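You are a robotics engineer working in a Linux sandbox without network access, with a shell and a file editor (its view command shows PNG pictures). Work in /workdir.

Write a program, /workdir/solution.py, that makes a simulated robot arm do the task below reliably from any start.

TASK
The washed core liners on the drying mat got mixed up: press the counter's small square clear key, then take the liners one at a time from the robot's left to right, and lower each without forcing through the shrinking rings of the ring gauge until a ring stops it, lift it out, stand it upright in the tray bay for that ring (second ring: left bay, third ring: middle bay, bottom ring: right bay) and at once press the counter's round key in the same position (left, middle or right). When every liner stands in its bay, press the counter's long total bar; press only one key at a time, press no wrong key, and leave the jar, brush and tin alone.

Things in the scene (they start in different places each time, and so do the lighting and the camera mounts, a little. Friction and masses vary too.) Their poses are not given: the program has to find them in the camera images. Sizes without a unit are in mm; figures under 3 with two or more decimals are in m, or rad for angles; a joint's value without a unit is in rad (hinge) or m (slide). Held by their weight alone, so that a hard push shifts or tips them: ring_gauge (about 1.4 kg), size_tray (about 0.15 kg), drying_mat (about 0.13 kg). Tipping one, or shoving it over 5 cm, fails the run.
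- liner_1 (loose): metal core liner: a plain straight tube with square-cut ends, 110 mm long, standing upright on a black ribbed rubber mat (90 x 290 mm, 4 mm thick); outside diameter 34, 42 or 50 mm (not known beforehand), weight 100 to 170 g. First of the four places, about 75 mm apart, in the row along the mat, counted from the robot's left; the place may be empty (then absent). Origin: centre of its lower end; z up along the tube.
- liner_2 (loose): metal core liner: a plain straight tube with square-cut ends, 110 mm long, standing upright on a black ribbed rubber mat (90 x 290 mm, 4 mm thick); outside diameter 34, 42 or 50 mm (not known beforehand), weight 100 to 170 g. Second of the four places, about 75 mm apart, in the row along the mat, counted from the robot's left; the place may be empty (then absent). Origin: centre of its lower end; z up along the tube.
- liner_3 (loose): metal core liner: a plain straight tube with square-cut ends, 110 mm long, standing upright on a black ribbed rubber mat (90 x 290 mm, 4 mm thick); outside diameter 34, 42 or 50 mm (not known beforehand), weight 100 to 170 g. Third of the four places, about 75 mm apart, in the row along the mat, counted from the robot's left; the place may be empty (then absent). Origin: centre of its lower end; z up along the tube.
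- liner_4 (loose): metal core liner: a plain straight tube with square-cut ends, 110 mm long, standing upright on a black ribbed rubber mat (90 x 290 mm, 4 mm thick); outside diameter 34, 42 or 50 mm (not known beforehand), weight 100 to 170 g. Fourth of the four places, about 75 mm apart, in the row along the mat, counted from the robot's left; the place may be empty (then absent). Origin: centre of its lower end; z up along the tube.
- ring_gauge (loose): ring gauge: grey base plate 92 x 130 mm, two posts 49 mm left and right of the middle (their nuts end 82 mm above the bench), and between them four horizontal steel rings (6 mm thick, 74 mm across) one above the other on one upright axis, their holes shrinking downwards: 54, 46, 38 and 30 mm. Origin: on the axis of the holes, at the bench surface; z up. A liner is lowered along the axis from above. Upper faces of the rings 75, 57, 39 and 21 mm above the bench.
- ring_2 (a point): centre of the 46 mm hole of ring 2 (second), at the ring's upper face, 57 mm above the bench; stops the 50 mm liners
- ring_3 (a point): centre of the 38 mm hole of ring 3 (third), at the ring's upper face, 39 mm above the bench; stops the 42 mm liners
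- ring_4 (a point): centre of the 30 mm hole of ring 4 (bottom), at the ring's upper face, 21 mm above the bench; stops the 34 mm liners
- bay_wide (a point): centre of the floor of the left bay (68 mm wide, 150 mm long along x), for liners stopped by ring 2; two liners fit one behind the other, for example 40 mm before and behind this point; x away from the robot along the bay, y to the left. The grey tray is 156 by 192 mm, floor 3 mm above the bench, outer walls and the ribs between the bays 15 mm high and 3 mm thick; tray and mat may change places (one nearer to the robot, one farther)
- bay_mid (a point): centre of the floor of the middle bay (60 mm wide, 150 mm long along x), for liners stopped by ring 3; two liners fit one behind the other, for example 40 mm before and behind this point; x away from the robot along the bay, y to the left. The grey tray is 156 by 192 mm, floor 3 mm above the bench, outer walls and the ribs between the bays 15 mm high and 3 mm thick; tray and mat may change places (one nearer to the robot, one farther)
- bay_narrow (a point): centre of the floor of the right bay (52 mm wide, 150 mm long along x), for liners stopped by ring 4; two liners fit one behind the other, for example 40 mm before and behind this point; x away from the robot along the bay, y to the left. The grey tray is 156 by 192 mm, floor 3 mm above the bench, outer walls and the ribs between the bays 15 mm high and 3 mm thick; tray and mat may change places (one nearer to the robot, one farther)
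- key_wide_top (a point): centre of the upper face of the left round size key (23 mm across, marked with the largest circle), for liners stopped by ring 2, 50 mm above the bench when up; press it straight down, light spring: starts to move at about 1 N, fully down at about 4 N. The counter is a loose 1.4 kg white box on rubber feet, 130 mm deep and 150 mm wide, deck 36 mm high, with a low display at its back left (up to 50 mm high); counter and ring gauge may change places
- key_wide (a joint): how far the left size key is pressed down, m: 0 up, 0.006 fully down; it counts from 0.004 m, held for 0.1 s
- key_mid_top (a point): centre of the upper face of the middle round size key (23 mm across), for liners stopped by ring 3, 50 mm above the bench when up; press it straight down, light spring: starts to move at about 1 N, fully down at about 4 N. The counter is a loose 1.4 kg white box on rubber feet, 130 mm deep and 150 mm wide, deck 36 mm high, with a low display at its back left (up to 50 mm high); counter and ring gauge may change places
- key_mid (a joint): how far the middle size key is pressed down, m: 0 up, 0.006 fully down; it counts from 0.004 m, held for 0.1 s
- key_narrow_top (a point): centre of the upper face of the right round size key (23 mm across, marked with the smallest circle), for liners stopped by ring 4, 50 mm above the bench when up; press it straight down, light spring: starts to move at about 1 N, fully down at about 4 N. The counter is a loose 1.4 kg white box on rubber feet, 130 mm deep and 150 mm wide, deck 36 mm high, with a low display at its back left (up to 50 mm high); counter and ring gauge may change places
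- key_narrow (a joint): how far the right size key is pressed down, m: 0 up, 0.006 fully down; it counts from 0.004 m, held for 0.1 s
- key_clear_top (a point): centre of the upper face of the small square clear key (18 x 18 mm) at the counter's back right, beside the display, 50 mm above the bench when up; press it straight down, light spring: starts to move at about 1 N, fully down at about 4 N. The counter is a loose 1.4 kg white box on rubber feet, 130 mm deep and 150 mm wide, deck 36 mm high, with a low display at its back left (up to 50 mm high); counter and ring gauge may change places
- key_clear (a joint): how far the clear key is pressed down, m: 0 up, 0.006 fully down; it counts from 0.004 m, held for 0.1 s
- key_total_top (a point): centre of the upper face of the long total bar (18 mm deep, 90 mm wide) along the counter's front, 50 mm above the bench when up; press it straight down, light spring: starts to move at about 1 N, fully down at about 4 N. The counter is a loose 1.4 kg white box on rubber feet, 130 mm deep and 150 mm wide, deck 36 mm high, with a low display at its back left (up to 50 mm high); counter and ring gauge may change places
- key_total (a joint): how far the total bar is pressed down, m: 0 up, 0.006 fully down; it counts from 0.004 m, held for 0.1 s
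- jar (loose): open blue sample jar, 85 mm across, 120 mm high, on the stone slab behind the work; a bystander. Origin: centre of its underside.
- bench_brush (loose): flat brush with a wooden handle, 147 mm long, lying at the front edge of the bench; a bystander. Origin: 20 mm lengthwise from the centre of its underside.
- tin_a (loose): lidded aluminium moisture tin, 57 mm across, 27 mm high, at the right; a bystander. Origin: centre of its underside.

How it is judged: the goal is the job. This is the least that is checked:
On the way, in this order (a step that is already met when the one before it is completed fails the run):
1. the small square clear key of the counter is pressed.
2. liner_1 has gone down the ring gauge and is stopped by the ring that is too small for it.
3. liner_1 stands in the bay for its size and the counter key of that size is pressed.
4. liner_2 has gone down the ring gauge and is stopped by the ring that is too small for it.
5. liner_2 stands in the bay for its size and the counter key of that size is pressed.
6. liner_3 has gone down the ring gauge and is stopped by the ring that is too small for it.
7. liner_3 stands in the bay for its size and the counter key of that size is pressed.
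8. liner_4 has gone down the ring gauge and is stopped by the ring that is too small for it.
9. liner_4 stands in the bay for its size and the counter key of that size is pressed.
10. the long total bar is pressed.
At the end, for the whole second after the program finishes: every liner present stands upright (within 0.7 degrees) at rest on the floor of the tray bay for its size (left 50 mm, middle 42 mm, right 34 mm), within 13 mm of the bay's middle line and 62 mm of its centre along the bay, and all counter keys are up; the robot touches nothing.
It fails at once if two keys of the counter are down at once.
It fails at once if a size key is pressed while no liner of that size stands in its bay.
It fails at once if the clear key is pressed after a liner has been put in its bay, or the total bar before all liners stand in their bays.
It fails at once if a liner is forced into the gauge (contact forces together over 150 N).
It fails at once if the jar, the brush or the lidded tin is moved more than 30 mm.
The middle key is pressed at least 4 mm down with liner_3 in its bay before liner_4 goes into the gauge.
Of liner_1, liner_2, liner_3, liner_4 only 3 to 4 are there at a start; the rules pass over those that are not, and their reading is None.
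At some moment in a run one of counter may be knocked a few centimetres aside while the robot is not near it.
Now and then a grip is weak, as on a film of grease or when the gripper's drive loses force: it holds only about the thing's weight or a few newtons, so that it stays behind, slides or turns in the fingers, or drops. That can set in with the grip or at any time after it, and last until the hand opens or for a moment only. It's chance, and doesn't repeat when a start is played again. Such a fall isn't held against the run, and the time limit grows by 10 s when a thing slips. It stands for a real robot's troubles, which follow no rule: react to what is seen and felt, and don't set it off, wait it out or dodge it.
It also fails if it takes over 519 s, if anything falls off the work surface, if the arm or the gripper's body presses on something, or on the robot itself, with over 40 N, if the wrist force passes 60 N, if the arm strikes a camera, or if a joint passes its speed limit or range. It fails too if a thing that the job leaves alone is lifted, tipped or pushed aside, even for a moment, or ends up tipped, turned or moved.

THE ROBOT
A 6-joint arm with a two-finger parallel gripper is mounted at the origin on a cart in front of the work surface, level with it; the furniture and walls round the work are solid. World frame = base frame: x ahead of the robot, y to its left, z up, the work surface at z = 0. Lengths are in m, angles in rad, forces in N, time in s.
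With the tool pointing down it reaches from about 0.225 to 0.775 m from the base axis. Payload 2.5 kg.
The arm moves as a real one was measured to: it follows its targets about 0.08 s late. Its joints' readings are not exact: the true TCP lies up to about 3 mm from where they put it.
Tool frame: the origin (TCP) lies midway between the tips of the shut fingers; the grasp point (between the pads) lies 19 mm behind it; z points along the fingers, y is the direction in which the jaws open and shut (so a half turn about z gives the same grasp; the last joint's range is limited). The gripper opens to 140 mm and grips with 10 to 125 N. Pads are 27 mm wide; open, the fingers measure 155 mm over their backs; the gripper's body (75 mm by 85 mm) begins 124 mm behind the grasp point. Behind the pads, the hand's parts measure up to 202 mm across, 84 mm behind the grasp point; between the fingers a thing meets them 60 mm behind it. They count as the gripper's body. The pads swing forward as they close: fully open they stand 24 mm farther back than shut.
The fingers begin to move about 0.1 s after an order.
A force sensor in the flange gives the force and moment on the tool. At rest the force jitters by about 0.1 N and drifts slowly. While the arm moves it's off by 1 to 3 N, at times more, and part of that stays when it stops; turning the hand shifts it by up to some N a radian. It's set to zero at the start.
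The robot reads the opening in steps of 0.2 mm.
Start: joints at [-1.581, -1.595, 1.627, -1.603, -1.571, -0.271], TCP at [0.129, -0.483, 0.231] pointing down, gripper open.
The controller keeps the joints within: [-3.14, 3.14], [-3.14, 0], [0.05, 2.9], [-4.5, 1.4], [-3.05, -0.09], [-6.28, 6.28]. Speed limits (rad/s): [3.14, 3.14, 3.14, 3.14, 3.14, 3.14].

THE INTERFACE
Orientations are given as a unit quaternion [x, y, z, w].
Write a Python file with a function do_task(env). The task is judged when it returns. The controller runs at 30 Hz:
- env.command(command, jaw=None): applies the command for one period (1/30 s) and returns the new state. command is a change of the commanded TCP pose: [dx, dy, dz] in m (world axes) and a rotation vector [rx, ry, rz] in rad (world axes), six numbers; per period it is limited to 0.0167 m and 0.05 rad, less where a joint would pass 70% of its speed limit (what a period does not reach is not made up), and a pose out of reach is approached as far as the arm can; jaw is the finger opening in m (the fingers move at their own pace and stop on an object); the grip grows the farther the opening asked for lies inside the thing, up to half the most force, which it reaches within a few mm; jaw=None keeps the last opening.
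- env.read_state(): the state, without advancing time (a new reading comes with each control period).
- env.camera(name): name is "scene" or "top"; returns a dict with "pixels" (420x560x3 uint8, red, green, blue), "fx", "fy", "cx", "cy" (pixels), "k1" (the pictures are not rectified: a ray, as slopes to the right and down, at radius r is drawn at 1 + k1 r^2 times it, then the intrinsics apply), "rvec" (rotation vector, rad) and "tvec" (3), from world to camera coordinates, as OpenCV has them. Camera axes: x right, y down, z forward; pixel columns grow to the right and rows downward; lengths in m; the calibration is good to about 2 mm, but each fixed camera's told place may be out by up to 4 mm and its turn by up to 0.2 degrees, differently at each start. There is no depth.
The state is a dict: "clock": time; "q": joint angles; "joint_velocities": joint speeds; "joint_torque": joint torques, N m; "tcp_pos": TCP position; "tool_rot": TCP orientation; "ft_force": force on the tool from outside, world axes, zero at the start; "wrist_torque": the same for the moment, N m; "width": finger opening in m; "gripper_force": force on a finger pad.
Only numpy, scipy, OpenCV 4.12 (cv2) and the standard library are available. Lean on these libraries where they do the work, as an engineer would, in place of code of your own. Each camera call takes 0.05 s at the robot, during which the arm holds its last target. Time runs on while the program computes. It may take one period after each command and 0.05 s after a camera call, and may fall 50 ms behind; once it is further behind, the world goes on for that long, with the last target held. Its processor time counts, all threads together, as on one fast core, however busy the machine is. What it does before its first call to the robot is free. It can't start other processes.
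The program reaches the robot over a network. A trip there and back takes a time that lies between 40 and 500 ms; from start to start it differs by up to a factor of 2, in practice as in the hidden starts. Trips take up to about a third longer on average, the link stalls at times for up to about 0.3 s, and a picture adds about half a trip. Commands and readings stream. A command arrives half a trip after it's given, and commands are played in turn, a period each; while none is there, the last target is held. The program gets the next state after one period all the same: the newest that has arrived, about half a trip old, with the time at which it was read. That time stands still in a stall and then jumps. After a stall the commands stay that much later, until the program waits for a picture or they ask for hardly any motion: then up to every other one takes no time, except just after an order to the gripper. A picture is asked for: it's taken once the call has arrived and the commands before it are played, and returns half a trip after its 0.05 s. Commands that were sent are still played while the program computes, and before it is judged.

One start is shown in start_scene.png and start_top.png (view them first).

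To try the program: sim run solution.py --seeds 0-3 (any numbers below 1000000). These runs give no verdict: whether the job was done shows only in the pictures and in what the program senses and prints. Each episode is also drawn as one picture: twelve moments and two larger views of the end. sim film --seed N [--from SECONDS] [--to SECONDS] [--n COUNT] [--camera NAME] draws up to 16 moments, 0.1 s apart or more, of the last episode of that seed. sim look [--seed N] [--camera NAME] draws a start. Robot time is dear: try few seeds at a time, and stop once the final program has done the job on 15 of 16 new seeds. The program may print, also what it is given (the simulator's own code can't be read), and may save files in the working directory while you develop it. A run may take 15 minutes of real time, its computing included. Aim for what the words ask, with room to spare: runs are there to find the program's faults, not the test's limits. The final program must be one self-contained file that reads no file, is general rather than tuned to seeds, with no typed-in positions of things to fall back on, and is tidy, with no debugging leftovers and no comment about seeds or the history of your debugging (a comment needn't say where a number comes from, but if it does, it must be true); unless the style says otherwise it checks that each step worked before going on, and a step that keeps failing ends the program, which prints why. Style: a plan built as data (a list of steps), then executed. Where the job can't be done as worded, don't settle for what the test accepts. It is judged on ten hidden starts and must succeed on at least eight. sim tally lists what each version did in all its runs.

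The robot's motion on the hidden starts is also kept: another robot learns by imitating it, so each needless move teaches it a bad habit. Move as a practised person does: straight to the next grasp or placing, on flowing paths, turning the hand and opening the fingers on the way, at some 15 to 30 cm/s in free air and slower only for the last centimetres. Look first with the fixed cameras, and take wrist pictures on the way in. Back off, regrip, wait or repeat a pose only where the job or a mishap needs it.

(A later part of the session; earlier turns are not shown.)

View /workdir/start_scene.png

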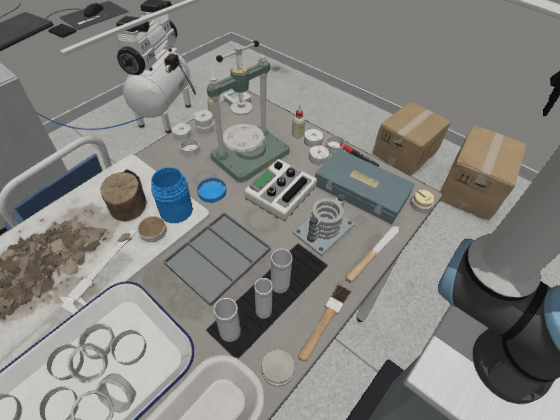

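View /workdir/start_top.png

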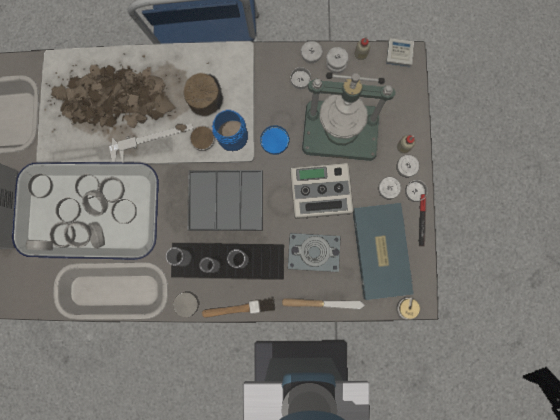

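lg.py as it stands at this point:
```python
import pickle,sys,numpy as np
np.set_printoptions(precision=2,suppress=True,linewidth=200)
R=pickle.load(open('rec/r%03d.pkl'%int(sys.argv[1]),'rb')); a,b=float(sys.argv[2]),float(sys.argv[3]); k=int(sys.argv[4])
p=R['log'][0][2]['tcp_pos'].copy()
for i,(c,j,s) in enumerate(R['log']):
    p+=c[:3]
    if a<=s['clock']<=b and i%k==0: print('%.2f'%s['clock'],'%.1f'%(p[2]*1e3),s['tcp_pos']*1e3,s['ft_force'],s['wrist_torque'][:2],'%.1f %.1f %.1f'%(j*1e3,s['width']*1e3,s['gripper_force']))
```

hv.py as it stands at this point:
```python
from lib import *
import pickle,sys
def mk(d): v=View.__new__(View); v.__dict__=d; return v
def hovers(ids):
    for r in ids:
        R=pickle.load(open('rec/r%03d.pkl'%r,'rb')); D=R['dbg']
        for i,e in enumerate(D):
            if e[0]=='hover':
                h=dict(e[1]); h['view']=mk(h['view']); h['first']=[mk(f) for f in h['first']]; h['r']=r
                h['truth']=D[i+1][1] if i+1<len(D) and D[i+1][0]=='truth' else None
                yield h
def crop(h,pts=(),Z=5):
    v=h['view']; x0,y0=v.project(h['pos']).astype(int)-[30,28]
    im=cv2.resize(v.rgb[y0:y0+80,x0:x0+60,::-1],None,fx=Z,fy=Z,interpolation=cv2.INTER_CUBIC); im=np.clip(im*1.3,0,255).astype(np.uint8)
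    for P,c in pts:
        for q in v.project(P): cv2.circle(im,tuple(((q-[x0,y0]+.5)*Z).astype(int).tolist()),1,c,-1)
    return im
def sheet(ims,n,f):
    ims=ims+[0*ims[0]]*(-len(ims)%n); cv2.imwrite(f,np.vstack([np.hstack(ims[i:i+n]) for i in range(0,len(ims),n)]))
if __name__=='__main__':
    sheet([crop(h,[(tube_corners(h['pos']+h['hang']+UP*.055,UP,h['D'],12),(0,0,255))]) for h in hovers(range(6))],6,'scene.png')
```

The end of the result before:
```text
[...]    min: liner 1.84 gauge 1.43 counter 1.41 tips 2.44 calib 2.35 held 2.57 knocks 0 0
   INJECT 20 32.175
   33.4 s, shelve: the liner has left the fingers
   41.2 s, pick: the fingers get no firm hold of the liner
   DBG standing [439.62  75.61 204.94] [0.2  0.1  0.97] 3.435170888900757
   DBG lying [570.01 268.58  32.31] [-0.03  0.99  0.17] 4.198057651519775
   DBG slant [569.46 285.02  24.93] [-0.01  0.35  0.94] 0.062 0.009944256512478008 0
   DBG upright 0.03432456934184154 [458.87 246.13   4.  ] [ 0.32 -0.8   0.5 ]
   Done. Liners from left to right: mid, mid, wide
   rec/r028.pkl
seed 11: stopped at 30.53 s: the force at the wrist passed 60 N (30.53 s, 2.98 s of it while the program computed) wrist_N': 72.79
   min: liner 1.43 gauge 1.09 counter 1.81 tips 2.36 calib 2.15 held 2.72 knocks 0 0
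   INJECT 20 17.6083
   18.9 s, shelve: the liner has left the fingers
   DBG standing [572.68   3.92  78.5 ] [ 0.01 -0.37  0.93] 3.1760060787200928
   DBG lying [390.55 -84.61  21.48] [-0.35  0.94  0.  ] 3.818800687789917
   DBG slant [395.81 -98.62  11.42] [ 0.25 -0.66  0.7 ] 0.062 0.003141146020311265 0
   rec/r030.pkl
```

```bash
cd /workdir; python3 lg.py 29 49.3 51 2; echo; python3 lg.py 29 63.3 64.8 2; echo;  python3 lg.py 27 25.3 26.8 2; echo; python3 lg.py 29 76.5 79.5 4; cat > t12.py <<'E'
from hv import *
P=pickle.load(open('rec/r015.pkl','rb'))['pics']
class E:
    def camera(s,n): return next(p[1] for p in P if p[0]==n)
b=Bench(E()); print()
l=b.liners[2]; l.stand_at(np.array([.5711,.1902,.003]))
for k in ((9,8),(10,11)):
    V=[View(P[i][1],b.errors[P[i][0]]) for i in k]; b.follow_liner(V[1:],l); b.follow_liner(V,l)
E
python3 t12.py
```

```text
49.36 28.2 [511.88 233.28  28.77] [0.02 1.93 0.46] [-1.   -0.19] 39.0 62.0 0.0
49.42 28.2 [511.87 233.3   28.65] [-0.09  1.94  0.36] [-1.  -0.2] 39.0 62.0 0.0
49.48 28.2 [511.87 233.3   28.57] [-0.07  2.37  0.51] [-1.01 -0.19] 39.0 62.0 0.0
49.55 28.2 [511.88 233.3   28.47] [-0.33  2.13  0.41] [-1.01 -0.17] 39.0 62.0 0.0
49.62 28.2 [511.88 233.29  28.35] [-0.14  2.54  0.71] [-1.   -0.18] 39.0 62.0 0.0
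49.68 28.2 [511.87 233.3   28.22] [-0.23  2.07  0.62] [-1.01 -0.18] 39.0 62.0 0.0
49.74 28.2 [511.87 233.3   28.17] [-0.17  2.48  0.77] [-1.01 -0.19] 39.0 59.6 0.0
49.81 28.2 [511.88 233.29  28.16] [4.22 2.91 0.56] [-0.89 -1.23] 39.0 43.9 1.2
49.88 28.3 [511.96 233.29  28.25] [-0.56  1.47  2.12] [-0.86 -0.12] 39.0 40.2 34.4
49.92 29.5 [511.96 233.29  28.26] [-0.75  1.55  2.09] [-0.86 -0.12] 39.0 40.2 34.4
49.98 33.1 [511.97 233.29  28.27] [-0.5   1.56  2.03] [-0.87 -0.13] 39.0 40.2 34.4
50.06 39.6 [511.97 233.28  28.27] [-0.81  1.49  2.31] [-0.89 -0.08] 39.0 40.2 34.2
50.12 47.9 [511.91 233.3   28.21] [-0.22  2.34  0.93] [-0.96 -0.22] 39.0 41.7 4.2
50.20 56.6 [511.89 233.3   28.18] [-0.37  1.89  0.72] [-0.96 -0.21] 39.0 41.8 3.1
50.27 65.3 [511.89 233.31  28.18] [-0.22  1.97  0.8 ] [-0.97 -0.22] 39.0 41.8 3.0
50.34 73.9 [511.88 233.3   28.17] [-0.07  2.14  0.65] [-0.96 -0.22] 39.0 41.8 3.0
50.42 82.6 [511.81 233.31  28.33] [-0.46  1.98  0.28] [-1.06 -0.18] 39.0 41.8 3.0
50.48 91.3 [511.74 233.3   29.41] [-0.16  2.33 -0.69] [-1.09 -0.21] 39.0 41.8 2.9
50.55 99.9 [511.64 233.31  32.65] [-0.56  3.28 -0.7 ] [-1.1  -0.22] 39.0 41.8 2.6
50.62 108.6 [511.65 233.31  38.64] [ 0.1   3.43 -1.7 ] [-1.07 -0.18] 39.0 41.8 2.0
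50.68 117.3 [511.73 233.29  46.54] [-1.14  1.81 -0.87] [-0.98 -0.14] 39.0 41.3 1.8
50.68 125.9 [511.73 233.29  46.54] [-1.14  1.81 -0.87] [-0.98 -0.14] 39.0 41.3 1.8
50.73 134.6 [511.85 233.32  53.04] [-2.15  1.89 -1.42] [-0.98 -0.16] 39.0 39.1 0.1
50.88 140.7 [511.9  233.3   72.57] [-0.96  2.71 -0.62] [-1.   -0.17] 39.0 39.0 0.0
50.91 143.3 [511.92 233.28  75.85] [-0.61  2.39 -0.42] [-1.01 -0.18] 39.0 39.0 0.0
50.98 143.3 [511.91 233.29  84.5 ] [0.37 2.03 0.45] [-1.01 -0.18] 39.0 39.0 0.0

63.36 28.1 [510.32 233.25  28.18] [-0.19  2.13 -0.03] [-1.01 -0.18] 39.0 62.0 0.0
63.42 28.1 [510.3  233.26  28.12] [-0.39  1.96  0.15] [-1.01 -0.18] 39.0 57.9 0.0
63.49 28.1 [510.37 233.25  28.16] [-1.64  0.87  4.79] [-0.89  0.92] 39.0 41.8 4.1
63.60 28.3 [510.44 233.25  28.26] [-0.41  1.49  1.98] [-0.84 -0.14] 39.0 40.2 34.4
63.64 29.4 [510.44 233.25  28.25] [-0.06  1.61  1.54] [-0.85 -0.14] 39.0 40.2 34.4
63.73 33.1 [510.44 233.24  28.27] [-1.01  1.41  2.36] [-0.86 -0.07] 39.0 40.2 34.2
63.79 39.6 [510.38 233.25  28.2 ] [-0.55  2.44  0.85] [-0.95 -0.23] 39.0 41.5 7.5
63.88 47.9 [510.36 233.27  28.18] [-0.63  2.17  0.62] [-0.93 -0.22] 39.0 41.7 5.7
63.93 56.6 [510.37 233.26  28.19] [-0.71  2.14  0.68] [-0.93 -0.21] 39.0 41.7 5.7
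64.00 65.2 [510.36 233.26  28.18] [-0.54  2.43  0.57] [-0.93 -0.21] 39.0 41.7 5.7
64.09 73.9 [510.36 233.27  28.21] [-0.42  2.5   0.75] [-0.97 -0.25] 39.0 41.7 5.6
64.17 82.6 [510.26 233.28  28.35] [-0.7   1.9  -0.17] [-1.07 -0.22] 39.0 41.7 5.6
64.23 91.2 [510.19 233.24  29.38] [-0.61  2.09 -1.2 ] [-1.12 -0.23] 39.0 41.7 5.4
64.28 99.9 [510.1  233.26  31.55] [-0.8   1.81 -2.24] [-1.13 -0.21] 39.0 41.7 5.1
64.35 108.6 [510.06 233.24  36.87] [-0.09  2.85 -1.28] [-1.12 -0.2 ] 39.0 41.7 4.2
64.39 117.2 [510.11 233.25  41.43] [-0.1   2.63 -0.32] [-1.08 -0.17] 39.0 41.7 3.1
64.46 125.9 [510.24 233.28  49.77] [0.46 2.47 1.92] [-0.69 -0.14] 39.0 39.8 3.6
64.55 133.7 [510.35 233.25  61.71] [ 0.42  2.58 -0.31] [-1.01 -0.2 ] 39.0 39.0 0.0
64.60 138.0 [510.34 233.25  68.2 ] [-0.46  3.09 -0.31] [-1.   -0.19] 39.0 39.0 0.0
64.67 138.9 [510.35 233.24  76.89] [ 0.16  1.8  -0.72] [-1.01 -0.19] 39.0 39.0 0.0
64.69 138.9 [510.35 233.26  80.15] [-0.12  1.65 -0.75] [-1.   -0.19] 39.0 39.0 0.0
64.76 138.9 [510.37 233.24  88.82] [0.87 3.32 0.47] [-1.01 -0.18] 39.0 39.0 0.0

25.43 20.8 [569.79 306.23  21.35] [-1.83 -3.83  0.25] [-0.04  0.9 ] 39.0 62.0 0.0
25.48 20.8 [569.79 306.24  21.22] [-1.92 -3.67  0.71] [-0.03  0.91] 39.0 62.0 0.0
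25.55 20.8 [569.78 306.25  21.05] [-1.68 -4.21  0.52] [-0.03  0.91] 39.0 62.0 0.0
25.60 20.8 [569.79 306.24  20.99] [-1.76 -3.87  0.25] [-0.03  0.9 ] 39.0 62.0 0.0
25.66 20.8 [569.8  306.23  20.89] [-1.56 -3.8   0.47] [-0.03  0.91] 39.0 62.0 0.0
25.76 20.8 [569.78 306.22  20.79] [-1.82 -3.85  0.13] [-0.03  0.91] 39.0 54.1 0.0
25.82 20.8 [569.85 306.16  20.86] [-1.17 -3.    4.51] [0.   0.52] 39.0 40.7 15.7
25.88 21.3 [569.88 306.26  20.98] [-2.05 -4.03  2.1 ] [-0.08  0.86] 39.0 40.1 28.9
25.95 23.5 [569.89 306.27  21.01] [-2.1  -3.94  1.72] [-0.09  0.86] 39.0 40.1 28.9
26.00 28.7 [569.91 306.27  21.02] [-1.93 -3.85  2.04] [-0.07  0.86] 39.0 40.1 28.9
26.09 36.3 [569.9  306.26  21.01] [-1.72 -4.27  1.56] [-0.12  0.79] 39.0 40.1 28.9
26.16 44.9 [569.91 306.25  21.01] [-1.93 -4.52  1.65] [-0.12  0.78] 39.0 40.1 28.9
26.23 53.6 [569.9  306.24  21.  ] [-1.74 -3.91  1.89] [-0.12  0.8 ] 39.0 40.1 28.9
26.29 62.3 [569.88 306.25  21.06] [-0.74 -3.72  0.63] [-0.07  0.75] 39.0 40.1 28.8
26.32 70.9 [569.79 306.2   21.17] [-1.17 -3.98 -1.27] [-0.04  1.07] 39.0 40.1 28.6
26.41 79.6 [569.51 306.12  23.06] [-1.64 -3.39 -1.39] [-0.03  1.16] 39.0 39.9 27.6
26.48 88.3 [569.48 306.1   27.66] [-1.3  -3.03 -1.32] [-0.04  0.93] 39.0 39.9 22.5
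26.53 96.9 [569.87 306.18  34.27] [-0.66 -4.09  1.22] [-0.02  0.61] 39.0 39.3 3.4
26.62 104.7 [569.78 306.22  45.65] [-2.59 -3.96 -0.94] [-0.03  0.92] 39.0 39.0 0.0
26.67 109.1 [569.79 306.25  51.08] [-1.94 -3.39  0.5 ] [-0.02  0.91] 39.0 39.0 0.0
26.75 109.9 [569.82 306.24  61.97] [-2.24 -2.93 -1.01] [-0.03  0.93] 39.0 39.0 0.0

76.52 29.2 [508.99 233.34  29.89] [-0.09  1.5   0.55] [-1.02 -0.21] 62.0 62.0 0.0
76.64 28.6 [508.99 233.34  29.76] [-0.08  2.25  0.67] [-1.01 -0.22] 62.0 62.0 0.0
76.76 28.3 [509.   233.34  29.69] [-0.21  2.25  0.9 ] [-1.01 -0.21] 62.0 62.0 0.0
76.92 28.1 [508.99 233.34  29.56] [0.02 2.21 0.79] [-1.01 -0.21] 62.0 62.0 0.0
77.04 27.9 [509.   233.34  29.12] [-0.77  2.32  0.27] [-1.02 -0.2 ] 62.0 62.0 0.0
77.16 27.6 [509.   233.36  28.78] [-0.36  2.87  0.3 ] [-1.02 -0.2 ] 62.0 62.0 0.0
77.28 27.5 [509.   233.34  28.4 ] [-0.49  2.21  0.73] [-1.02 -0.2 ] 39.0 62.0 0.0
77.42 27.5 [508.98 233.34  28.16] [-0.42  2.12  0.66] [-1.01 -0.2 ] 39.0 62.0 0.0
77.59 27.5 [509.   233.34  27.9 ] [-0.47  2.2   0.43] [-1.02 -0.2 ] 39.0 62.0 0.0
77.66 27.5 [509.02 233.33  27.75] [-0.33  2.21  0.75] [-1.02 -0.2 ] 39.0 62.0 0.0
77.80 27.5 [509.   233.34  27.53] [-0.63  1.84  0.56] [-1.01 -0.21] 39.0 57.9 0.0
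78.03 28.0 [509.11 233.33  27.62] [-0.44  1.29  2.53] [-0.86 -0.16] 39.0 40.2 34.9
78.14 35.4 [509.13 233.33  27.66] [-0.44  1.37  2.27] [-0.86 -0.17] 39.0 40.2 34.9
78.33 51.6 [509.11 233.34  27.65] [-0.43  1.43  2.34] [-0.86 -0.16] 39.0 40.2 34.9
78.42 69.0 [509.1  233.34  27.62] [-0.48  1.37  2.61] [-0.86 -0.16] 39.0 40.2 34.9
78.56 86.3 [509.05 233.31  27.84] [-0.07  1.51  0.25] [-1.22 -0.31] 39.0 40.2 34.8
78.68 103.6 [508.86 233.3   31.35] [-0.3  2.8 -1. ] [-1.27 -0.29] 39.0 40.2 34.8
78.86 121.0 [508.82 233.3   47.95] [-0.16  2.74 -1.3 ] [-1.27 -0.25] 39.0 40.2 34.8
78.98 138.3 [508.94 233.31  64.23] [ 0.49  2.41 -0.06] [-1.25 -0.24] 39.0 40.2 34.8
79.12 155.6 [508.97 233.3   82.67] [-0.12  2.1  -0.34] [-1.25 -0.24] 39.0 40.2 34.8
79.22 173.0 [508.95 233.29  95.67] [-0.19  2.27 -1.13] [-1.26 -0.22] 39.0 40.2 34.8
79.39 190.3 [508.96 233.3  117.34] [ 0.6   3.11 -1.37] [-1.25 -0.24] 39.0 40.2 34.8
DBG mat 1.67 DBG gauge 1.22 DBG counter 1.83 DBG(1.9 5.7) DBG(1.7 6.6) DBG(1.4 6.9) DBG(1.4 7.2) DBG tray 2.03 
DBG liner 2.83 [ 1.09544373 -0.85712433] 1
DBG liner 2.47 [ 0.71102905 -0.27449036] 2
DBG liner 2.72 [ 1.15625  -0.796875] 1
DBG liner 2.29 [ 0.82263184 -0.1506958 ] 2
```

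```bash
cd /workdir && wc -l src/*.py && cat src/a_head.py src/b_vision.py
```

```bash
cd /workdir && cat src/c_bench.py
```

```bash
cd /workdir && cat src/d_arm.py; cat ed.py; cat src/z_dev.py; cat summ.py
```

```bash
cd /workdir && cat src/e_job.py
```

```text
  127 src/a_head.py
  433 src/b_vision.py
  221 src/c_bench.py
  196 src/d_arm.py
  399 src/e_job.py
   34 src/z_dev.py
 1410 total
"""Gauge the core liners, sort them into the tray and tally them on the counter.

The two fixed cameras are aligned with each other on the things they both see, and the
hand is aligned with them by its own fingertips. The job is a list of steps, made from
what is left to do; after a mishap the bench is looked over and the list is made anew.
Lengths are in m, except in the edge models, which are drawn in mm.
"""
import itertools
from collections import Counter, deque, namedtuple
from dataclasses import dataclass

import cv2
import numpy as np
from scipy import ndimage, optimize
from scipy.spatial.transform import Rotation

cv2.setNumThreads(1)

MM = 1e-3
UP = np.array([0.0, 0.0, 1.0])
PERIOD = 1 / 30
CAMERAS = ("top", "scene")

# The things. Places on the tray and the counter are given in their own frames.
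Size = namedtuple("Size", "diameter ring_top bay_y key")
SIZES = (Size(50 * MM, 57 * MM, 59 * MM, "wide"),
         Size(42 * MM, 39 * MM, -8 * MM, "mid"),
         Size(34 * MM, 21 * MM, -67 * MM, "narrow"))
KEYS = {"clear": (41.7 * MM, -44 * MM), "total": (-42 * MM, 0.0),
        "wide": (0.0, 42 * MM), "mid": (0.0, 0.0), "narrow": (0.0, -42 * MM)}
KEY_UP, KEY_DOWN = 50 * MM, 44 * MM
LINER_LENGTH = 110 * MM
MAT_TOP, TRAY_FLOOR, TRAY_TOP = 4 * MM, 3 * MM, 15 * MM
GAUGE_TOP, RING_PITCH = 75 * MM, 18 * MM
BAY_SLOT = 43 * MM                      # two liners in a bay stand this far from its centre
WORK_AREA = (0.28, 0.76, -0.35, 0.45)   # x and y range in which things are searched for

# The way of working.
TRAVEL_SPEED, NEAR_SPEED, ENTRY_SPEED = 0.28, 0.13, 0.07
ACCELERATION, TURN_SPEED = 0.8, 1.0
CLEARANCE = 20 * MM
GRIP_DEPTH = 34 * MM                    # fingertips below the liner's upper end
GRIP_FORCE = 12.5                       # light, so that a jammed liner slides before the wrist is overloaded
FIRM_FORCE = 35.0                       # for turning a fallen liner upright
PAD_STIFFNESS = 11.5 / MM               # grip force per m that the opening asked for lies inside the thing
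SAG = 0.0045                            # the hand hangs this much lower than its reading per m of reach
LEAD = 1.6 * MM                         # near a contact, how far the command may be ahead of the reading
DOUBT = 0.6 * MM                        # how well the height of a contact is known, unless something slipped
TOUCH_FORCE, BUMP_FORCE = 5.0, 20.0
LOOKOUT = np.array([0.40, -0.27, 0.24])  # here the arm hides nothing from the cameras
MAX_FAILURES = 4


class Mishap(Exception):
    """A step did not work; it can be tried again after a fresh look."""


class Jam(Mishap):
    """A mishap after which the liner in the hand rests on something."""


class GiveUp(Exception):
    """The job cannot go on."""


# ---------------------------------------------------------------- geometry

def turned(points, yaw):
    """Points (x, y) or (x, y, z) turned about the vertical."""
    c, s = np.cos(yaw), np.sin(yaw)
    out = np.array(points, float)
    out[..., :2] = out[..., :2] @ np.array([[c, s], [-s, c]])
    return out


def placed(points, pose):
    """Points of a thing whose pose is (x, y, yaw), in the world."""
    out = turned(points, pose[2])
    out[..., :2] += pose[:2]
    return out


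def local(points, pose):
    """World points in the frame of a thing."""
    out = np.array(points, float)
    out[..., :2] -= pose[:2]
    return turned(out, -pose[2])


def unit(v):
    return v / np.linalg.norm(v, axis=-1, keepdims=True)


def around(centre, reach):
    return centre[0] - reach, centre[0] + reach, centre[1] - reach, centre[1] + reach


def box_corners(low, high):
    return np.array(list(itertools.product(*zip(low, high))))


def spokes(axis, towards, degrees):
    """Unit vectors square to an axis, at angles counted from a direction."""
    side, angles = unit(np.cross(axis, towards)), np.radians(degrees)
    return np.outer(np.cos(angles), np.cross(side, axis)) + np.outer(np.sin(angles), side)


def tube_corners(centre, axis, diameter):
    """Points on the two end circles of a liner."""
    ring = spokes(axis, UP if abs(axis[2]) < 0.9 else (1.0, 0, 0), np.arange(0, 360, 15)) * diameter / 2
    return centre + np.r_[ring - axis * LINER_LENGTH / 2, ring + axis * LINER_LENGTH / 2]


def pad_retreat(width):
    """How far the fingertips stand behind the TCP at an opening (they swing on 100 mm links)."""
    return 0.1 * (0.9988 - np.sqrt(1 - (width / 0.2 - 0.049) ** 2))


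def size_of(diameter):
    return min(SIZES, key=lambda size: abs(size.diameter - diameter))


def hand_down(yaw):
    """The hand pointing down, its jaws moving along the direction yaw."""
    return Rotation.from_euler("xz", (np.pi, yaw - np.pi / 2))


# ---------------------------------------------------------------- pictures
# An edge model is an array (2, n, 3): n pairs of points, the first of each on the bright
# side of an edge and the second on its dark side.

class View:
    """A picture with its camera's pose; error is a correction of that pose (shift, turn)."""

    def __init__(self, shot, error=np.zeros(6)):
        self.rgb = shot["pixels"].astype(np.float32)
        self.grey = self.rgb.mean(axis=2)
        self.focal = np.array([shot["fx"], shot["fy"]])
        self.centre = np.array([shot["cx"], shot["cy"]])
        self.k1 = shot["k1"]
        told = Rotation.from_rotvec(np.ravel(shot["rvec"])).inv()
        self.eye = error[:3] - told.apply(np.ravel(shot["tvec"]))
        self.axes = (Rotation.from_rotvec(error[3:]) * told).as_matrix()

    def project(self, points):
        p = (points - self.eye) @ self.axes
        ray = p[..., :2] / p[..., 2:]
        pixels = ray * (1 + self.k1 * (ray ** 2).sum(-1, keepdims=True)) * self.focal + self.centre
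        return pixels.astype(np.float32)

    def sample(self, points, image=None):
        image = self.grey if image is None else image
        pixels = self.project(points).reshape(-1, points.shape[-2], 2)
        values = cv2.remap(image, pixels, None, cv2.INTER_CUBIC, borderMode=cv2.BORDER_REPLICATE)
        return values.reshape(points.shape[:-1] + image.shape[2:])

    def flatten(self, points, z):
        """Where the lines of sight through the points meet the level z."""
        rays = points - self.eye
        return self.eye + rays * (z - self.eye[2]) / rays[..., 2:]

    def outline(self, corners):
        """Edge model of the silhouette of a dark convex body."""
        hull = corners[cv2.convexHull(self.project(corners), returnPoints=False).ravel()]
        parts = []
        for a, b in zip(hull, np.roll(hull, -1, axis=0)):
            out = unit(np.cross(b - a, a - self.eye)) * 1.7 * MM
            out *= np.sign(out @ (a - corners.mean(axis=0)))
            count = int(np.linalg.norm(b - a) / (3 * MM)) + 1
            along = a + np.outer((np.arange(count) + 0.5) / count, b - a)
            parts.append(np.stack([along + out, along - out]))
        return join(parts)

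    def beside(self, model, corners):
        """The part of an edge model that does not overlap a convex body in the picture."""
        hull = cv2.convexHull(self.project(corners))
        free = [cv2.pointPolygonTest(hull, p.tolist(), True) < -1.0 for p in self.project(model.mean(axis=0))]
        return model[:, free]


def join(parts):
    return np.concatenate(list(parts), axis=1)


def circle(centre, z, bright, dark, degrees):
    """Edge model between two radii."""
    angles = np.radians(degrees)
    out = np.c_[np.cos(angles), np.sin(angles), np.zeros(len(angles))]
    return (np.r_[centre, z] + np.stack([bright * out, dark * out])) * MM


def line(a, b, z, bright, dark):
    """Edge model between two offsets to the left of the line from a to b."""
    along = np.linspace(np.r_[a, z], np.r_[b, z], int(np.hypot(*np.subtract(b, a)) / 3) + 2)
    left = unit(np.cross(UP, along[-1] - along[0]))
    return np.stack([along + bright * left, along + dark * left]) * MM


def rectangle(centre, size, z, out):
    """Edge model of a rectangle: dark if out is positive, bright if it is negative."""
    corners = centre + np.array([[1, 1], [1, -1], [-1, -1], [-1, 1]]) * size / 2
    return join(line(corners[i - 1], corners[i], z, out, -out) for i in range(4))


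def rim_model(diameter, z):
    """The bright upper rim of a standing liner."""
    r = diameter / MM / 2 - 0.9
    return join(circle((0, 0), z / MM, r, r + side, np.arange(0, 360, 7.5)) for side in (-3, 3))


MAT = join(rectangle((0, 0), (90, 290), 3, out) for out in (3, 7))
GAUGE = join([circle((0, 0), 75, 35.3, 38.7, np.r_[-65:66:4, 115:246:4]),
              circle((0, 0), 75, 28.7, 25.3, np.arange(0, 360, 5))]
             + [circle((0, y), 79.5, 10.5, 6, np.arange(0, 360, 10)) for y in (-49, 49)]
             + [circle(bolt, 8, 7, 3, np.arange(0, 360, 15)) for bolt in ((36, 55), (-36, 55), (-36, -55))])
TRAY_WALLS = ([((-72, y), (72, y)) for y in (94.5, 23.5, -39.5, -94.5)]
              + [((x, -90), (x, 90)) for x in (-76.5, 76.5)])
KEY_TOPS = join([circle((0, y), 50, 13.3, 9.7, np.arange(0, 360, 18)) for y in (-42, 0, 42)]
                + [rectangle((-42, 0), (18, 90), 50, 2), rectangle((41.7, -44), (18, 18), 50, 2)])
DECK = join([rectangle((0, 0), (34, 136), 36, 2), rectangle((-42, 0), (29, 118), 36, 2),
             rectangle((42, 22), (30, 78), 44, 2)])
COUNTER = join([KEY_TOPS, DECK])


def counter_model(view, pose):
    """The counter as one camera sees it: on its side the keys' outline runs along their feet."""
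    keys = KEY_TOPS.copy()
    facing = ((keys[0] - keys[1]) * (local(view.eye, pose) - keys[0])).sum(-1) > 0
    keys[:, facing, 2] = 37 * MM
    return join([keys, DECK])


def tray_model(view, pose):
    """The tray as one camera sees it: the faces of the walls that are turned towards it."""
    parts = []
    for a, b in TRAY_WALLS:
        left = np.cross(UP, np.r_[np.subtract(b, a), 0])
        face = 1.5 * np.sign(left @ (local(view.eye, pose) / MM - np.r_[a, 0]))
        parts += [line(a, b, 9, face + side, face) for side in (-7, 7)]
    return join(parts)


def softened(difference):
    """Grey-level steps on a scale on which a few strong edges do not outvote many weak ones."""
    d = difference / 12
    return d / np.sqrt(1 + np.abs(d))


def contrast(view, model):
    """How well an edge model fits: about 0 where it does not, 1 to 2.5 where it does."""
    bright, dark = view.sample(model)
    return softened(bright - dark).mean(-1)


def colour_step(view, model):
    """Like contrast, for edges of which the brighter side is not known."""
    a, b = view.sample(model, view.rgb)
    return softened(np.sqrt(((a - b) ** 2).mean(-1))).mean(-1)


def level_grid(area, z, step):
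    x, y = np.meshgrid(np.arange(area[0], area[1], step), np.arange(area[2], area[3], step), indexing="ij")
    return np.stack([x, y, np.full_like(x, z)], axis=-1)


def search(view, model, area, yaws=(0.0,), count=1):
    """The best rough poses of a model in an area, by correlation in a rectified picture."""
    step, z = 2 * MM, np.median(model[..., 2])
    half = int(np.linalg.norm(model[..., :2], axis=-1).max() / step) + 8
    grid = level_grid(area + np.array([-1, 1, -1, 1]) * half * step, z, step)
    image = view.sample(grid)
    detail = np.tanh((image - cv2.GaussianBlur(image, (0, 0), 2.5)) / 8)
    middle = grid.mean(axis=(0, 1))
    bins = (np.arange(-half, half + 2) - 0.5) * step
    maps = []
    for yaw in yaws:
        points = view.flatten(placed(model, (*middle[:2], yaw)), z) - middle
        bright, dark = (np.histogram2d(p[:, 0], p[:, 1], (bins, bins))[0] for p in points)
        kernel = cv2.GaussianBlur(bright - dark, (0, 0), 0.6).astype(np.float32)
        maps.append(cv2.matchTemplate(detail, kernel, cv2.TM_CCORR))
    best, best_yaw = np.max(maps, axis=0), np.argmax(maps, axis=0)
    peaks = np.argwhere(best == ndimage.maximum_filter(best, 9))
    peaks = peaks[np.argsort(-best[tuple(peaks.T)])[:count]]
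    return [np.r_[grid[i + half, j + half, :2], yaws[best_yaw[i, j]]] for i, j in peaks]


def climb(score, start, steps):
    """The nearest maximum of a score, and its height."""
    n = len(start)
    best = optimize.minimize(lambda u: -score(start + u * steps), np.zeros(n), method="Nelder-Mead",
                             options={"initial_simplex": np.r_[np.zeros((1, n)), np.eye(n)],
                                      "xatol": 0.05, "fatol": 0.01})
    return start + best.x * steps, -best.fun


def flat(shifts):
    """One or more shifts (x, y), shaped to be added to the points of a model."""
    return np.pad(np.atleast_2d(shifts), ((0, 0), (0, 1)))[:, None]


def best_of(fits):
    return max(fits, key=lambda fit: fit[1])


def refine(views, model, pose):
    return climb(lambda p: np.mean([contrast(view, placed(model, p)) for view in views]),
                 pose, np.array([MM, MM, 0.02]))


def locate(view, model, area, yaws, count=4):
    return best_of(refine([view], model, pose) for pose in search(view, model, area, yaws, count))


def yaw_range(middle, degrees):
    return middle + np.radians(np.arange(-degrees, degrees + 1, 4))


def follow(view, model, pose, reach, turn=8, least=0.7):
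    """The pose of a thing in a later picture: the old one, unless it has clearly moved."""
    near, near_score = refine([view], model, pose)
    far, far_score = locate(view, model, around(pose, reach), yaw_range(pose[2], turn))
    new, score = (far, far_score) if far_score > near_score + 0.15 else (near, near_score)
    moved = np.linalg.norm(new[:2] - pose[:2]) > 2 * MM or abs(new[2] - pose[2]) > 0.15
    return (new if moved and score > least else pose), score


def camera_errors(views, sightings):
    """The least corrections of two cameras' poses with which they agree about a set of points."""
    spread = np.r_[[2 * MM] * 3, [np.radians(0.1)] * 3]

    def seen(view, points, error):
        rays = Rotation.from_rotvec(error[3:]).apply(points - view.eye)
        eye = view.eye + error[:3]
        return (eye + rays * (points[:, 2:] - eye[2]) / rays[:, 2:])[:, :2]

    def residuals(u):
        a, b = (seen(view, sightings[:, i], u[6 * i:6 * i + 6] * spread) for i, view in enumerate(views))
        return np.r_[(a - b).ravel() / (0.5 * MM), u]

    return optimize.least_squares(residuals, np.zeros(12), loss="soft_l1").x.reshape(2, 6) * spread


def finger_corners(tcp, rot, width, length):
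    """The two fingertips as boxes."""
    tip = -pad_retreat(width)
    return [tcp + rot.apply(box_corners((-13.5 * MM, side * width / 2, tip),
                                        (13.5 * MM, side * (width / 2 + 7.5 * MM), tip - length)))
            for side in (-1, 1)]


def find_fingertips(view, tcp, rot, width, reach, held=None):
    """How far, in x and y, the black fingertips are seen from where they are thought to be."""
    far, near = sorted(finger_corners(tcp, rot, width, 60 * MM), key=lambda c: -np.linalg.norm(c.mean(0) - view.eye))
    if held is None:
        model = view.outline(np.r_[far, near])
    else:
        model = join([view.outline(near), view.beside(view.outline(far), held)])
    model = model[:, model[0, :, 2] < tcp[2] + 28 * MM]

    def score(shifts):
        return contrast(view, model[:, None] + flat(shifts))

    return best_shift([score], reach)


def tube_models(view, centre, axis, diameter):
    """Edge models of a liner in any pose: the two grooves near its ends, and its silhouette."""
    ring = centre + spokes(axis, view.eye - centre, np.arange(-66, 67, 6)) * diameter / 2
    grooves = join(np.stack([ring + axis * (at + side) * MM, ring + axis * at * MM])
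                   for at in (-43, 43) for side in (-4, 4))
    return grooves, view.outline(tube_corners(centre, axis, diameter))


def standing_score(view, centre, diameter, nearer=()):
    """A function that tells how well a standing liner fits at each of some shifts from centre.

    The rim shines only in direct light; grooves and silhouette show in shadow too.
    """
    models = [rim_model(diameter, LINER_LENGTH / 2) + centre, *tube_models(view, centre, UP, diameter)]
    for corners in nearer:
        models = [min(view.beside(m, corners), m, key=lambda part: (part.shape[1] < 10, part.shape[1])) for m in models]
    from_above = unit(view.eye - centre)[2] > 0.93      # then the grooves do not show

    def score(shifts):
        rim, grooves, outline = (m[:, None] + flat(shifts) for m in models)
        return 1.5 * (contrast(view, rim) + colour_step(view, outline)) + 2 * contrast(view, grooves) * (not from_above)

    return score


def best_shift(scores, reach):
    """The shift in x and y with the highest mean of some scores, and that mean."""
    def mean(shifts):
        return np.mean([score(shifts) for score in scores], axis=0)

    trials = level_grid(around((0, 0), reach), 0, 2 * MM)[..., :2].reshape(-1, 2)
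    return climb(lambda shift: mean(shift)[0], trials[mean(trials).argmax()], np.full(2, MM))


def tray_by_hue(views, rough):
    """The tray's pose by its silhouette against the bench, in hue, which shadows leave alone."""
    corners = placed(box_corners((-78 * MM, -96 * MM, 0), (78 * MM, 96 * MM, TRAY_TOP)), rough)
    cues = []
    for view in views:
        hue = np.log(view.rgb + 10)
        hue -= hue.mean(axis=2, keepdims=True)
        bench, tray = np.median(view.sample(placed(rectangle((0, 0), (156, 192), 9, 16), rough), hue), axis=1)
        cues.append((view, local(view.outline(corners), rough), hue @ unit(bench - tray) * 400))

    def score(pose):
        return sum(softened(np.subtract(*view.sample(placed(model, pose), image))).mean()
                   for view, model, image in cues)

    trials = rough + level_grid(around((0, 0), 14 * MM), 0, 2 * MM).reshape(-1, 3)
    return climb(score, max(trials, key=score), np.array([MM, MM, 0.02]))


def find_tray(views, area, yaws):
    """Roughly by the dark sides of its walls, which shadows widen, and then by hue."""
    def walls(pose):
        models = [placed(tray_model(view, pose), pose) for view in views]
        return sum(contrast(view, m) + 0.5 * colour_step(view, m) for view, m in zip(views, models))

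    middle = np.r_[np.mean(area[:2]), np.mean(area[2:]), 0]
    poses = [pose for view in views for pose in search(view, tray_model(view, middle), area, yaws, 4)]
    fits = []
    for rough in sorted(poses, key=walls, reverse=True):
        fits.append(tray_by_hue(views, rough))
        if fits[-1][1] > 1.3:
            break
    return best_of(fits)


def find_held_liner(view, tcp, rot, width, foot, diameter, slipped):
    """How the liner in the hand differs from what is thought: the shift of its foot, its tilt, and the fit.

    One picture tells height from distance only poorly, so the liner is taken to have kept its
    place in the fingers unless a slip was felt or fits clearly better.
    """
    near = min(finger_corners(tcp, rot, width, 0.12), key=lambda c: np.linalg.norm(c.mean(0) - view.eye))
    rim = rim_model(diameter, LINER_LENGTH) + foot
    rim = rim[:, (rim[0] - foot)[:, :2] @ unit((view.eye - foot)[:2]) > diameter / 4]
    models = [view.beside(m, near) for m in (rim, *tube_models(view, foot + UP * LINER_LENGTH / 2, UP, diameter))]
    along_pads, along_jaws = rot.apply(np.eye(3)[:2])
    basis = np.array([along_jaws, along_pads, UP])
    *swings, foot_swing = (np.cross(along_jaws, points - tcp - UP * GRIP_DEPTH / 2) for points in (*models, foot))

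    def score(u):
        u = np.atleast_2d(u)
        shift, tilt = (u[:, :3] @ basis)[:, None], u[:, 3, None, None]
        rim, grooves, outline = (m[:, None] + shift + tilt * swing[:, None] for m, swing in zip(models, swings))
        prior = 0.02 * (u[:, 0] / MM) ** 2 + np.minimum(0.01 * (u[:, 1] / MM) ** 2, 0.25)
        return 0.5 * contrast(view, rim) + 2 * contrast(view, grooves) + colour_step(view, outline) - prior

    def fit(free, *ranges):
        trials = np.array(list(itertools.product(*ranges))) * (MM, MM, MM, np.radians(1))
        steps = np.array([MM, MM, MM, 0.01]) * free
        return climb(lambda u: score(u)[0], trials[score(trials).argmax()], steps)

    kept = fit((1, 1, 0, 0), (-1, 0, 1), range(-17, 18), (0,), (0,))
    slid = fit((1, 1, 1, 0), (0,), (-3, 0, 3), range(-30, 21, 2), (0,))
    swung = fit((1, 1, 1, 1), (0,), (0,), range(-30, 21, 3), range(-15, 16, 3))
    print("DBG held", *["%s %.2f" % (u * [1e3, 1e3, 1e3, 57.3], s) for u, s in (kept, slid, swung)], slipped)
    u, best = best_of([kept, (slid[0], slid[1] - (0 if slipped else 0.15)), (swung[0], swung[1] - 0.3)])
    return u[:3] @ basis + u[3] * foot_swing, u[3], best


def find_standing(views, change_maps, diameter, taken):
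    """The centre, axis and fit of the best standing or leaning liner whose rim is not a taken one."""
    top, scene = views
    rim = rim_model(diameter, 0)
    core = np.outer(np.linspace(-100, -10, 19) * MM, UP)[None]
    leans = [(0, 0)] + [turned((lean, 0), yaw) for lean in (0.2, 0.4) for yaw in np.radians(np.arange(0, 360, 45))]

    def fit(seen):
        trials = np.array([np.r_[top.flatten(seen, z), lean]
                           for z in seen[2] + np.arange(-6, 55, 3) * MM for lean in leans])
        grooves, outline = (m - seen for m in tube_models(scene, seen - UP * LINER_LENGTH / 2, UP, diameter))

        def posed(model, u):
            return model[:, None] @ Rotation.from_rotvec(-np.c_[u[:, 3:], np.zeros(len(u))]).as_matrix() + u[:, None, :3]

        def score(u):
            return (contrast(top, posed(rim, u)) + contrast(scene, posed(rim, u))
                    + 2 * contrast(scene, posed(grooves, u)) + 1.5 * colour_step(scene, posed(outline, u))
                    + scene.sample(posed(core, u)[0], change_maps[1]).mean(-1)
                    + top.sample(posed(rim, u)[0], change_maps[0]).mean(-1))

        u, best = climb(lambda u: score(u[None])[0], trials[score(trials).argmax()], np.r_[[MM] * 3, 0.04, 0.04])
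        axis = Rotation.from_rotvec(np.r_[u[3:], 0]).apply(UP)
        is_new = all(np.linalg.norm(u[:3] - other) > 25 * MM for other in taken)
        return (u[:3], axis), is_new * best

    rims = [np.r_[pose[:2], z] for z in (0.113, 0.16, 0.21)
            for pose in search(top, rim_model(diameter, z), WORK_AREA, count=8)
            if refine([top], rim_model(diameter, z), pose)[1] > 0.45]
    (point, axis), score = best_of([((UP, UP), 0.0)] + [fit(seen) for seen in rims])
    axis = UP if axis[2] > np.cos(np.radians(4)) else axis
    return point - axis * LINER_LENGTH / 2, axis, score


def changes(view, before, known):
    """For each pixel, 0 to 1: has something as light as a liner come here, other than the known bodies?"""
    gain = np.median(view.grey / (before.grey + 1))
    difference = np.sqrt((cv2.GaussianBlur(view.rgb - before.rgb * gain, (0, 0), 0.7) ** 2).mean(-1))
    change = np.clip((difference - 2) / 6, 0, 1) * np.clip((view.grey - 45) / 15, 0, 1)
    for corners in known:
        cv2.fillConvexPoly(change, cv2.convexHull(view.project(corners)).round().astype(np.int32), 0)
    return change.astype(np.float32)


def lying_candidates(views, change_maps, radius):
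    """Centres and headings of liner-sized patches that have changed, or are shaded like a tube."""
    step = 3 * MM
    grid = level_grid(WORK_AREA, radius + 8 * MM, step)
    change = sum(view.sample(grid, image) * weight for view, image, weight in zip(views, change_maps, (0.7, 0.3)))
    cells = level_grid(around((0, 0), 25.5 * step), 0, step) + (step / 2, step / 2, 0)
    yaws, maps = np.radians(np.arange(0, 180, 10)), []
    for yaw in yaws:
        outside = (np.abs(turned(cells, -yaw)[..., :2]) - (LINER_LENGTH / 2, radius)).max(-1)
        inner, border = outside < 0, (outside > 3 * MM) & (outside < 12 * MM)
        maps.append(cv2.filter2D(change, -1, inner / inner.sum() - 0.6 * border / border.sum()))
    maps = np.array(maps)
    peaks = np.argwhere(maps == ndimage.maximum_filter(maps, (3, 7, 7), mode="wrap"))
    changed = [(grid[i, j], yaws[k]) for k, i, j in peaks[np.argsort(-maps[tuple(peaks.T)])[:6]]]
    r, z = radius / MM, grid[0, 0, 2]
    shading = join([line((-50, 0), (50, 0), z / MM, side * r * 0.5, side * (r - 1)) for side in (-1, 1)]
                   + [line((x, -r * 0.6), (x, r * 0.6), z / MM + r, side, 0) for x in (-43, 43) for side in (-5, 5)])
    return changed + [(np.r_[pose[:2], z], pose[2]) for pose in search(views[0], shading, WORK_AREA, yaws, 8)
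                      if views[0].sample(np.r_[pose[:2], z][None], change_maps[0])[0] > 0.3]


def find_lying(views, change_maps, diameter):
    """The centre, axis and fit of the best lying liner. A pose u is (x, y, z, yaw, pitch)."""
    r = diameter / 2
    core = np.array(list(itertools.product(np.linspace(-45, 45, 10) * MM, (-0.6 * r, 0, 0.6 * r), (0,))))
    shifts = np.arange(-12, 13, 4) * MM
    rests = [(r + rise * MM, pitch) for rise, pitches in ((1, [0]), (7, [-0.12, 0, 0.12]), (14, [-0.25, 0, 0.25]),
                                                          (22, [-0.4, 0.4]), (32, [-0.5, 0, 0.5]), (42, [0]), (50, [0]))
             for pitch in pitches]

    def fit(centre, yaw):
        models = [[local(m[:, ::2], np.r_[centre[:2], yaw]) - UP * centre[2]
                   for m in tube_models(view, centre, turned((1, 0, 0), yaw), diameter)] for view in views]

        def score(u):
            axes, centres = Rotation.from_euler("yz", u[:, [4, 3]]).inv().as_matrix(), u[:, None, :3]
            return sum(2 * contrast(view, grooves[:, None] @ axes + centres)
                       + colour_step(view, outline[:, None] @ axes + centres)
                       + view.sample(core @ axes + centres, image).mean(-1)
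                       for view, image, (grooves, outline) in zip(views, change_maps, models)) / 2

        trials = np.array([np.r_[views[0].flatten(centre + (dx, dy, 0), z), yaw + turn, pitch]
                           for dx, dy, (z, pitch), turn in itertools.product(shifts, shifts, rests, (-0.05, 0.05))])
        return climb(lambda u: score(u[None])[0], trials[score(trials).argmax()], np.r_[[2 * MM] * 3, 0.03, 0.06])

    u, best = best_of(fit(*candidate) for candidate in lying_candidates(views, change_maps, r))
    return u[:3], Rotation.from_euler("yz", u[[4, 3]]).apply((1, 0, 0)), best
```

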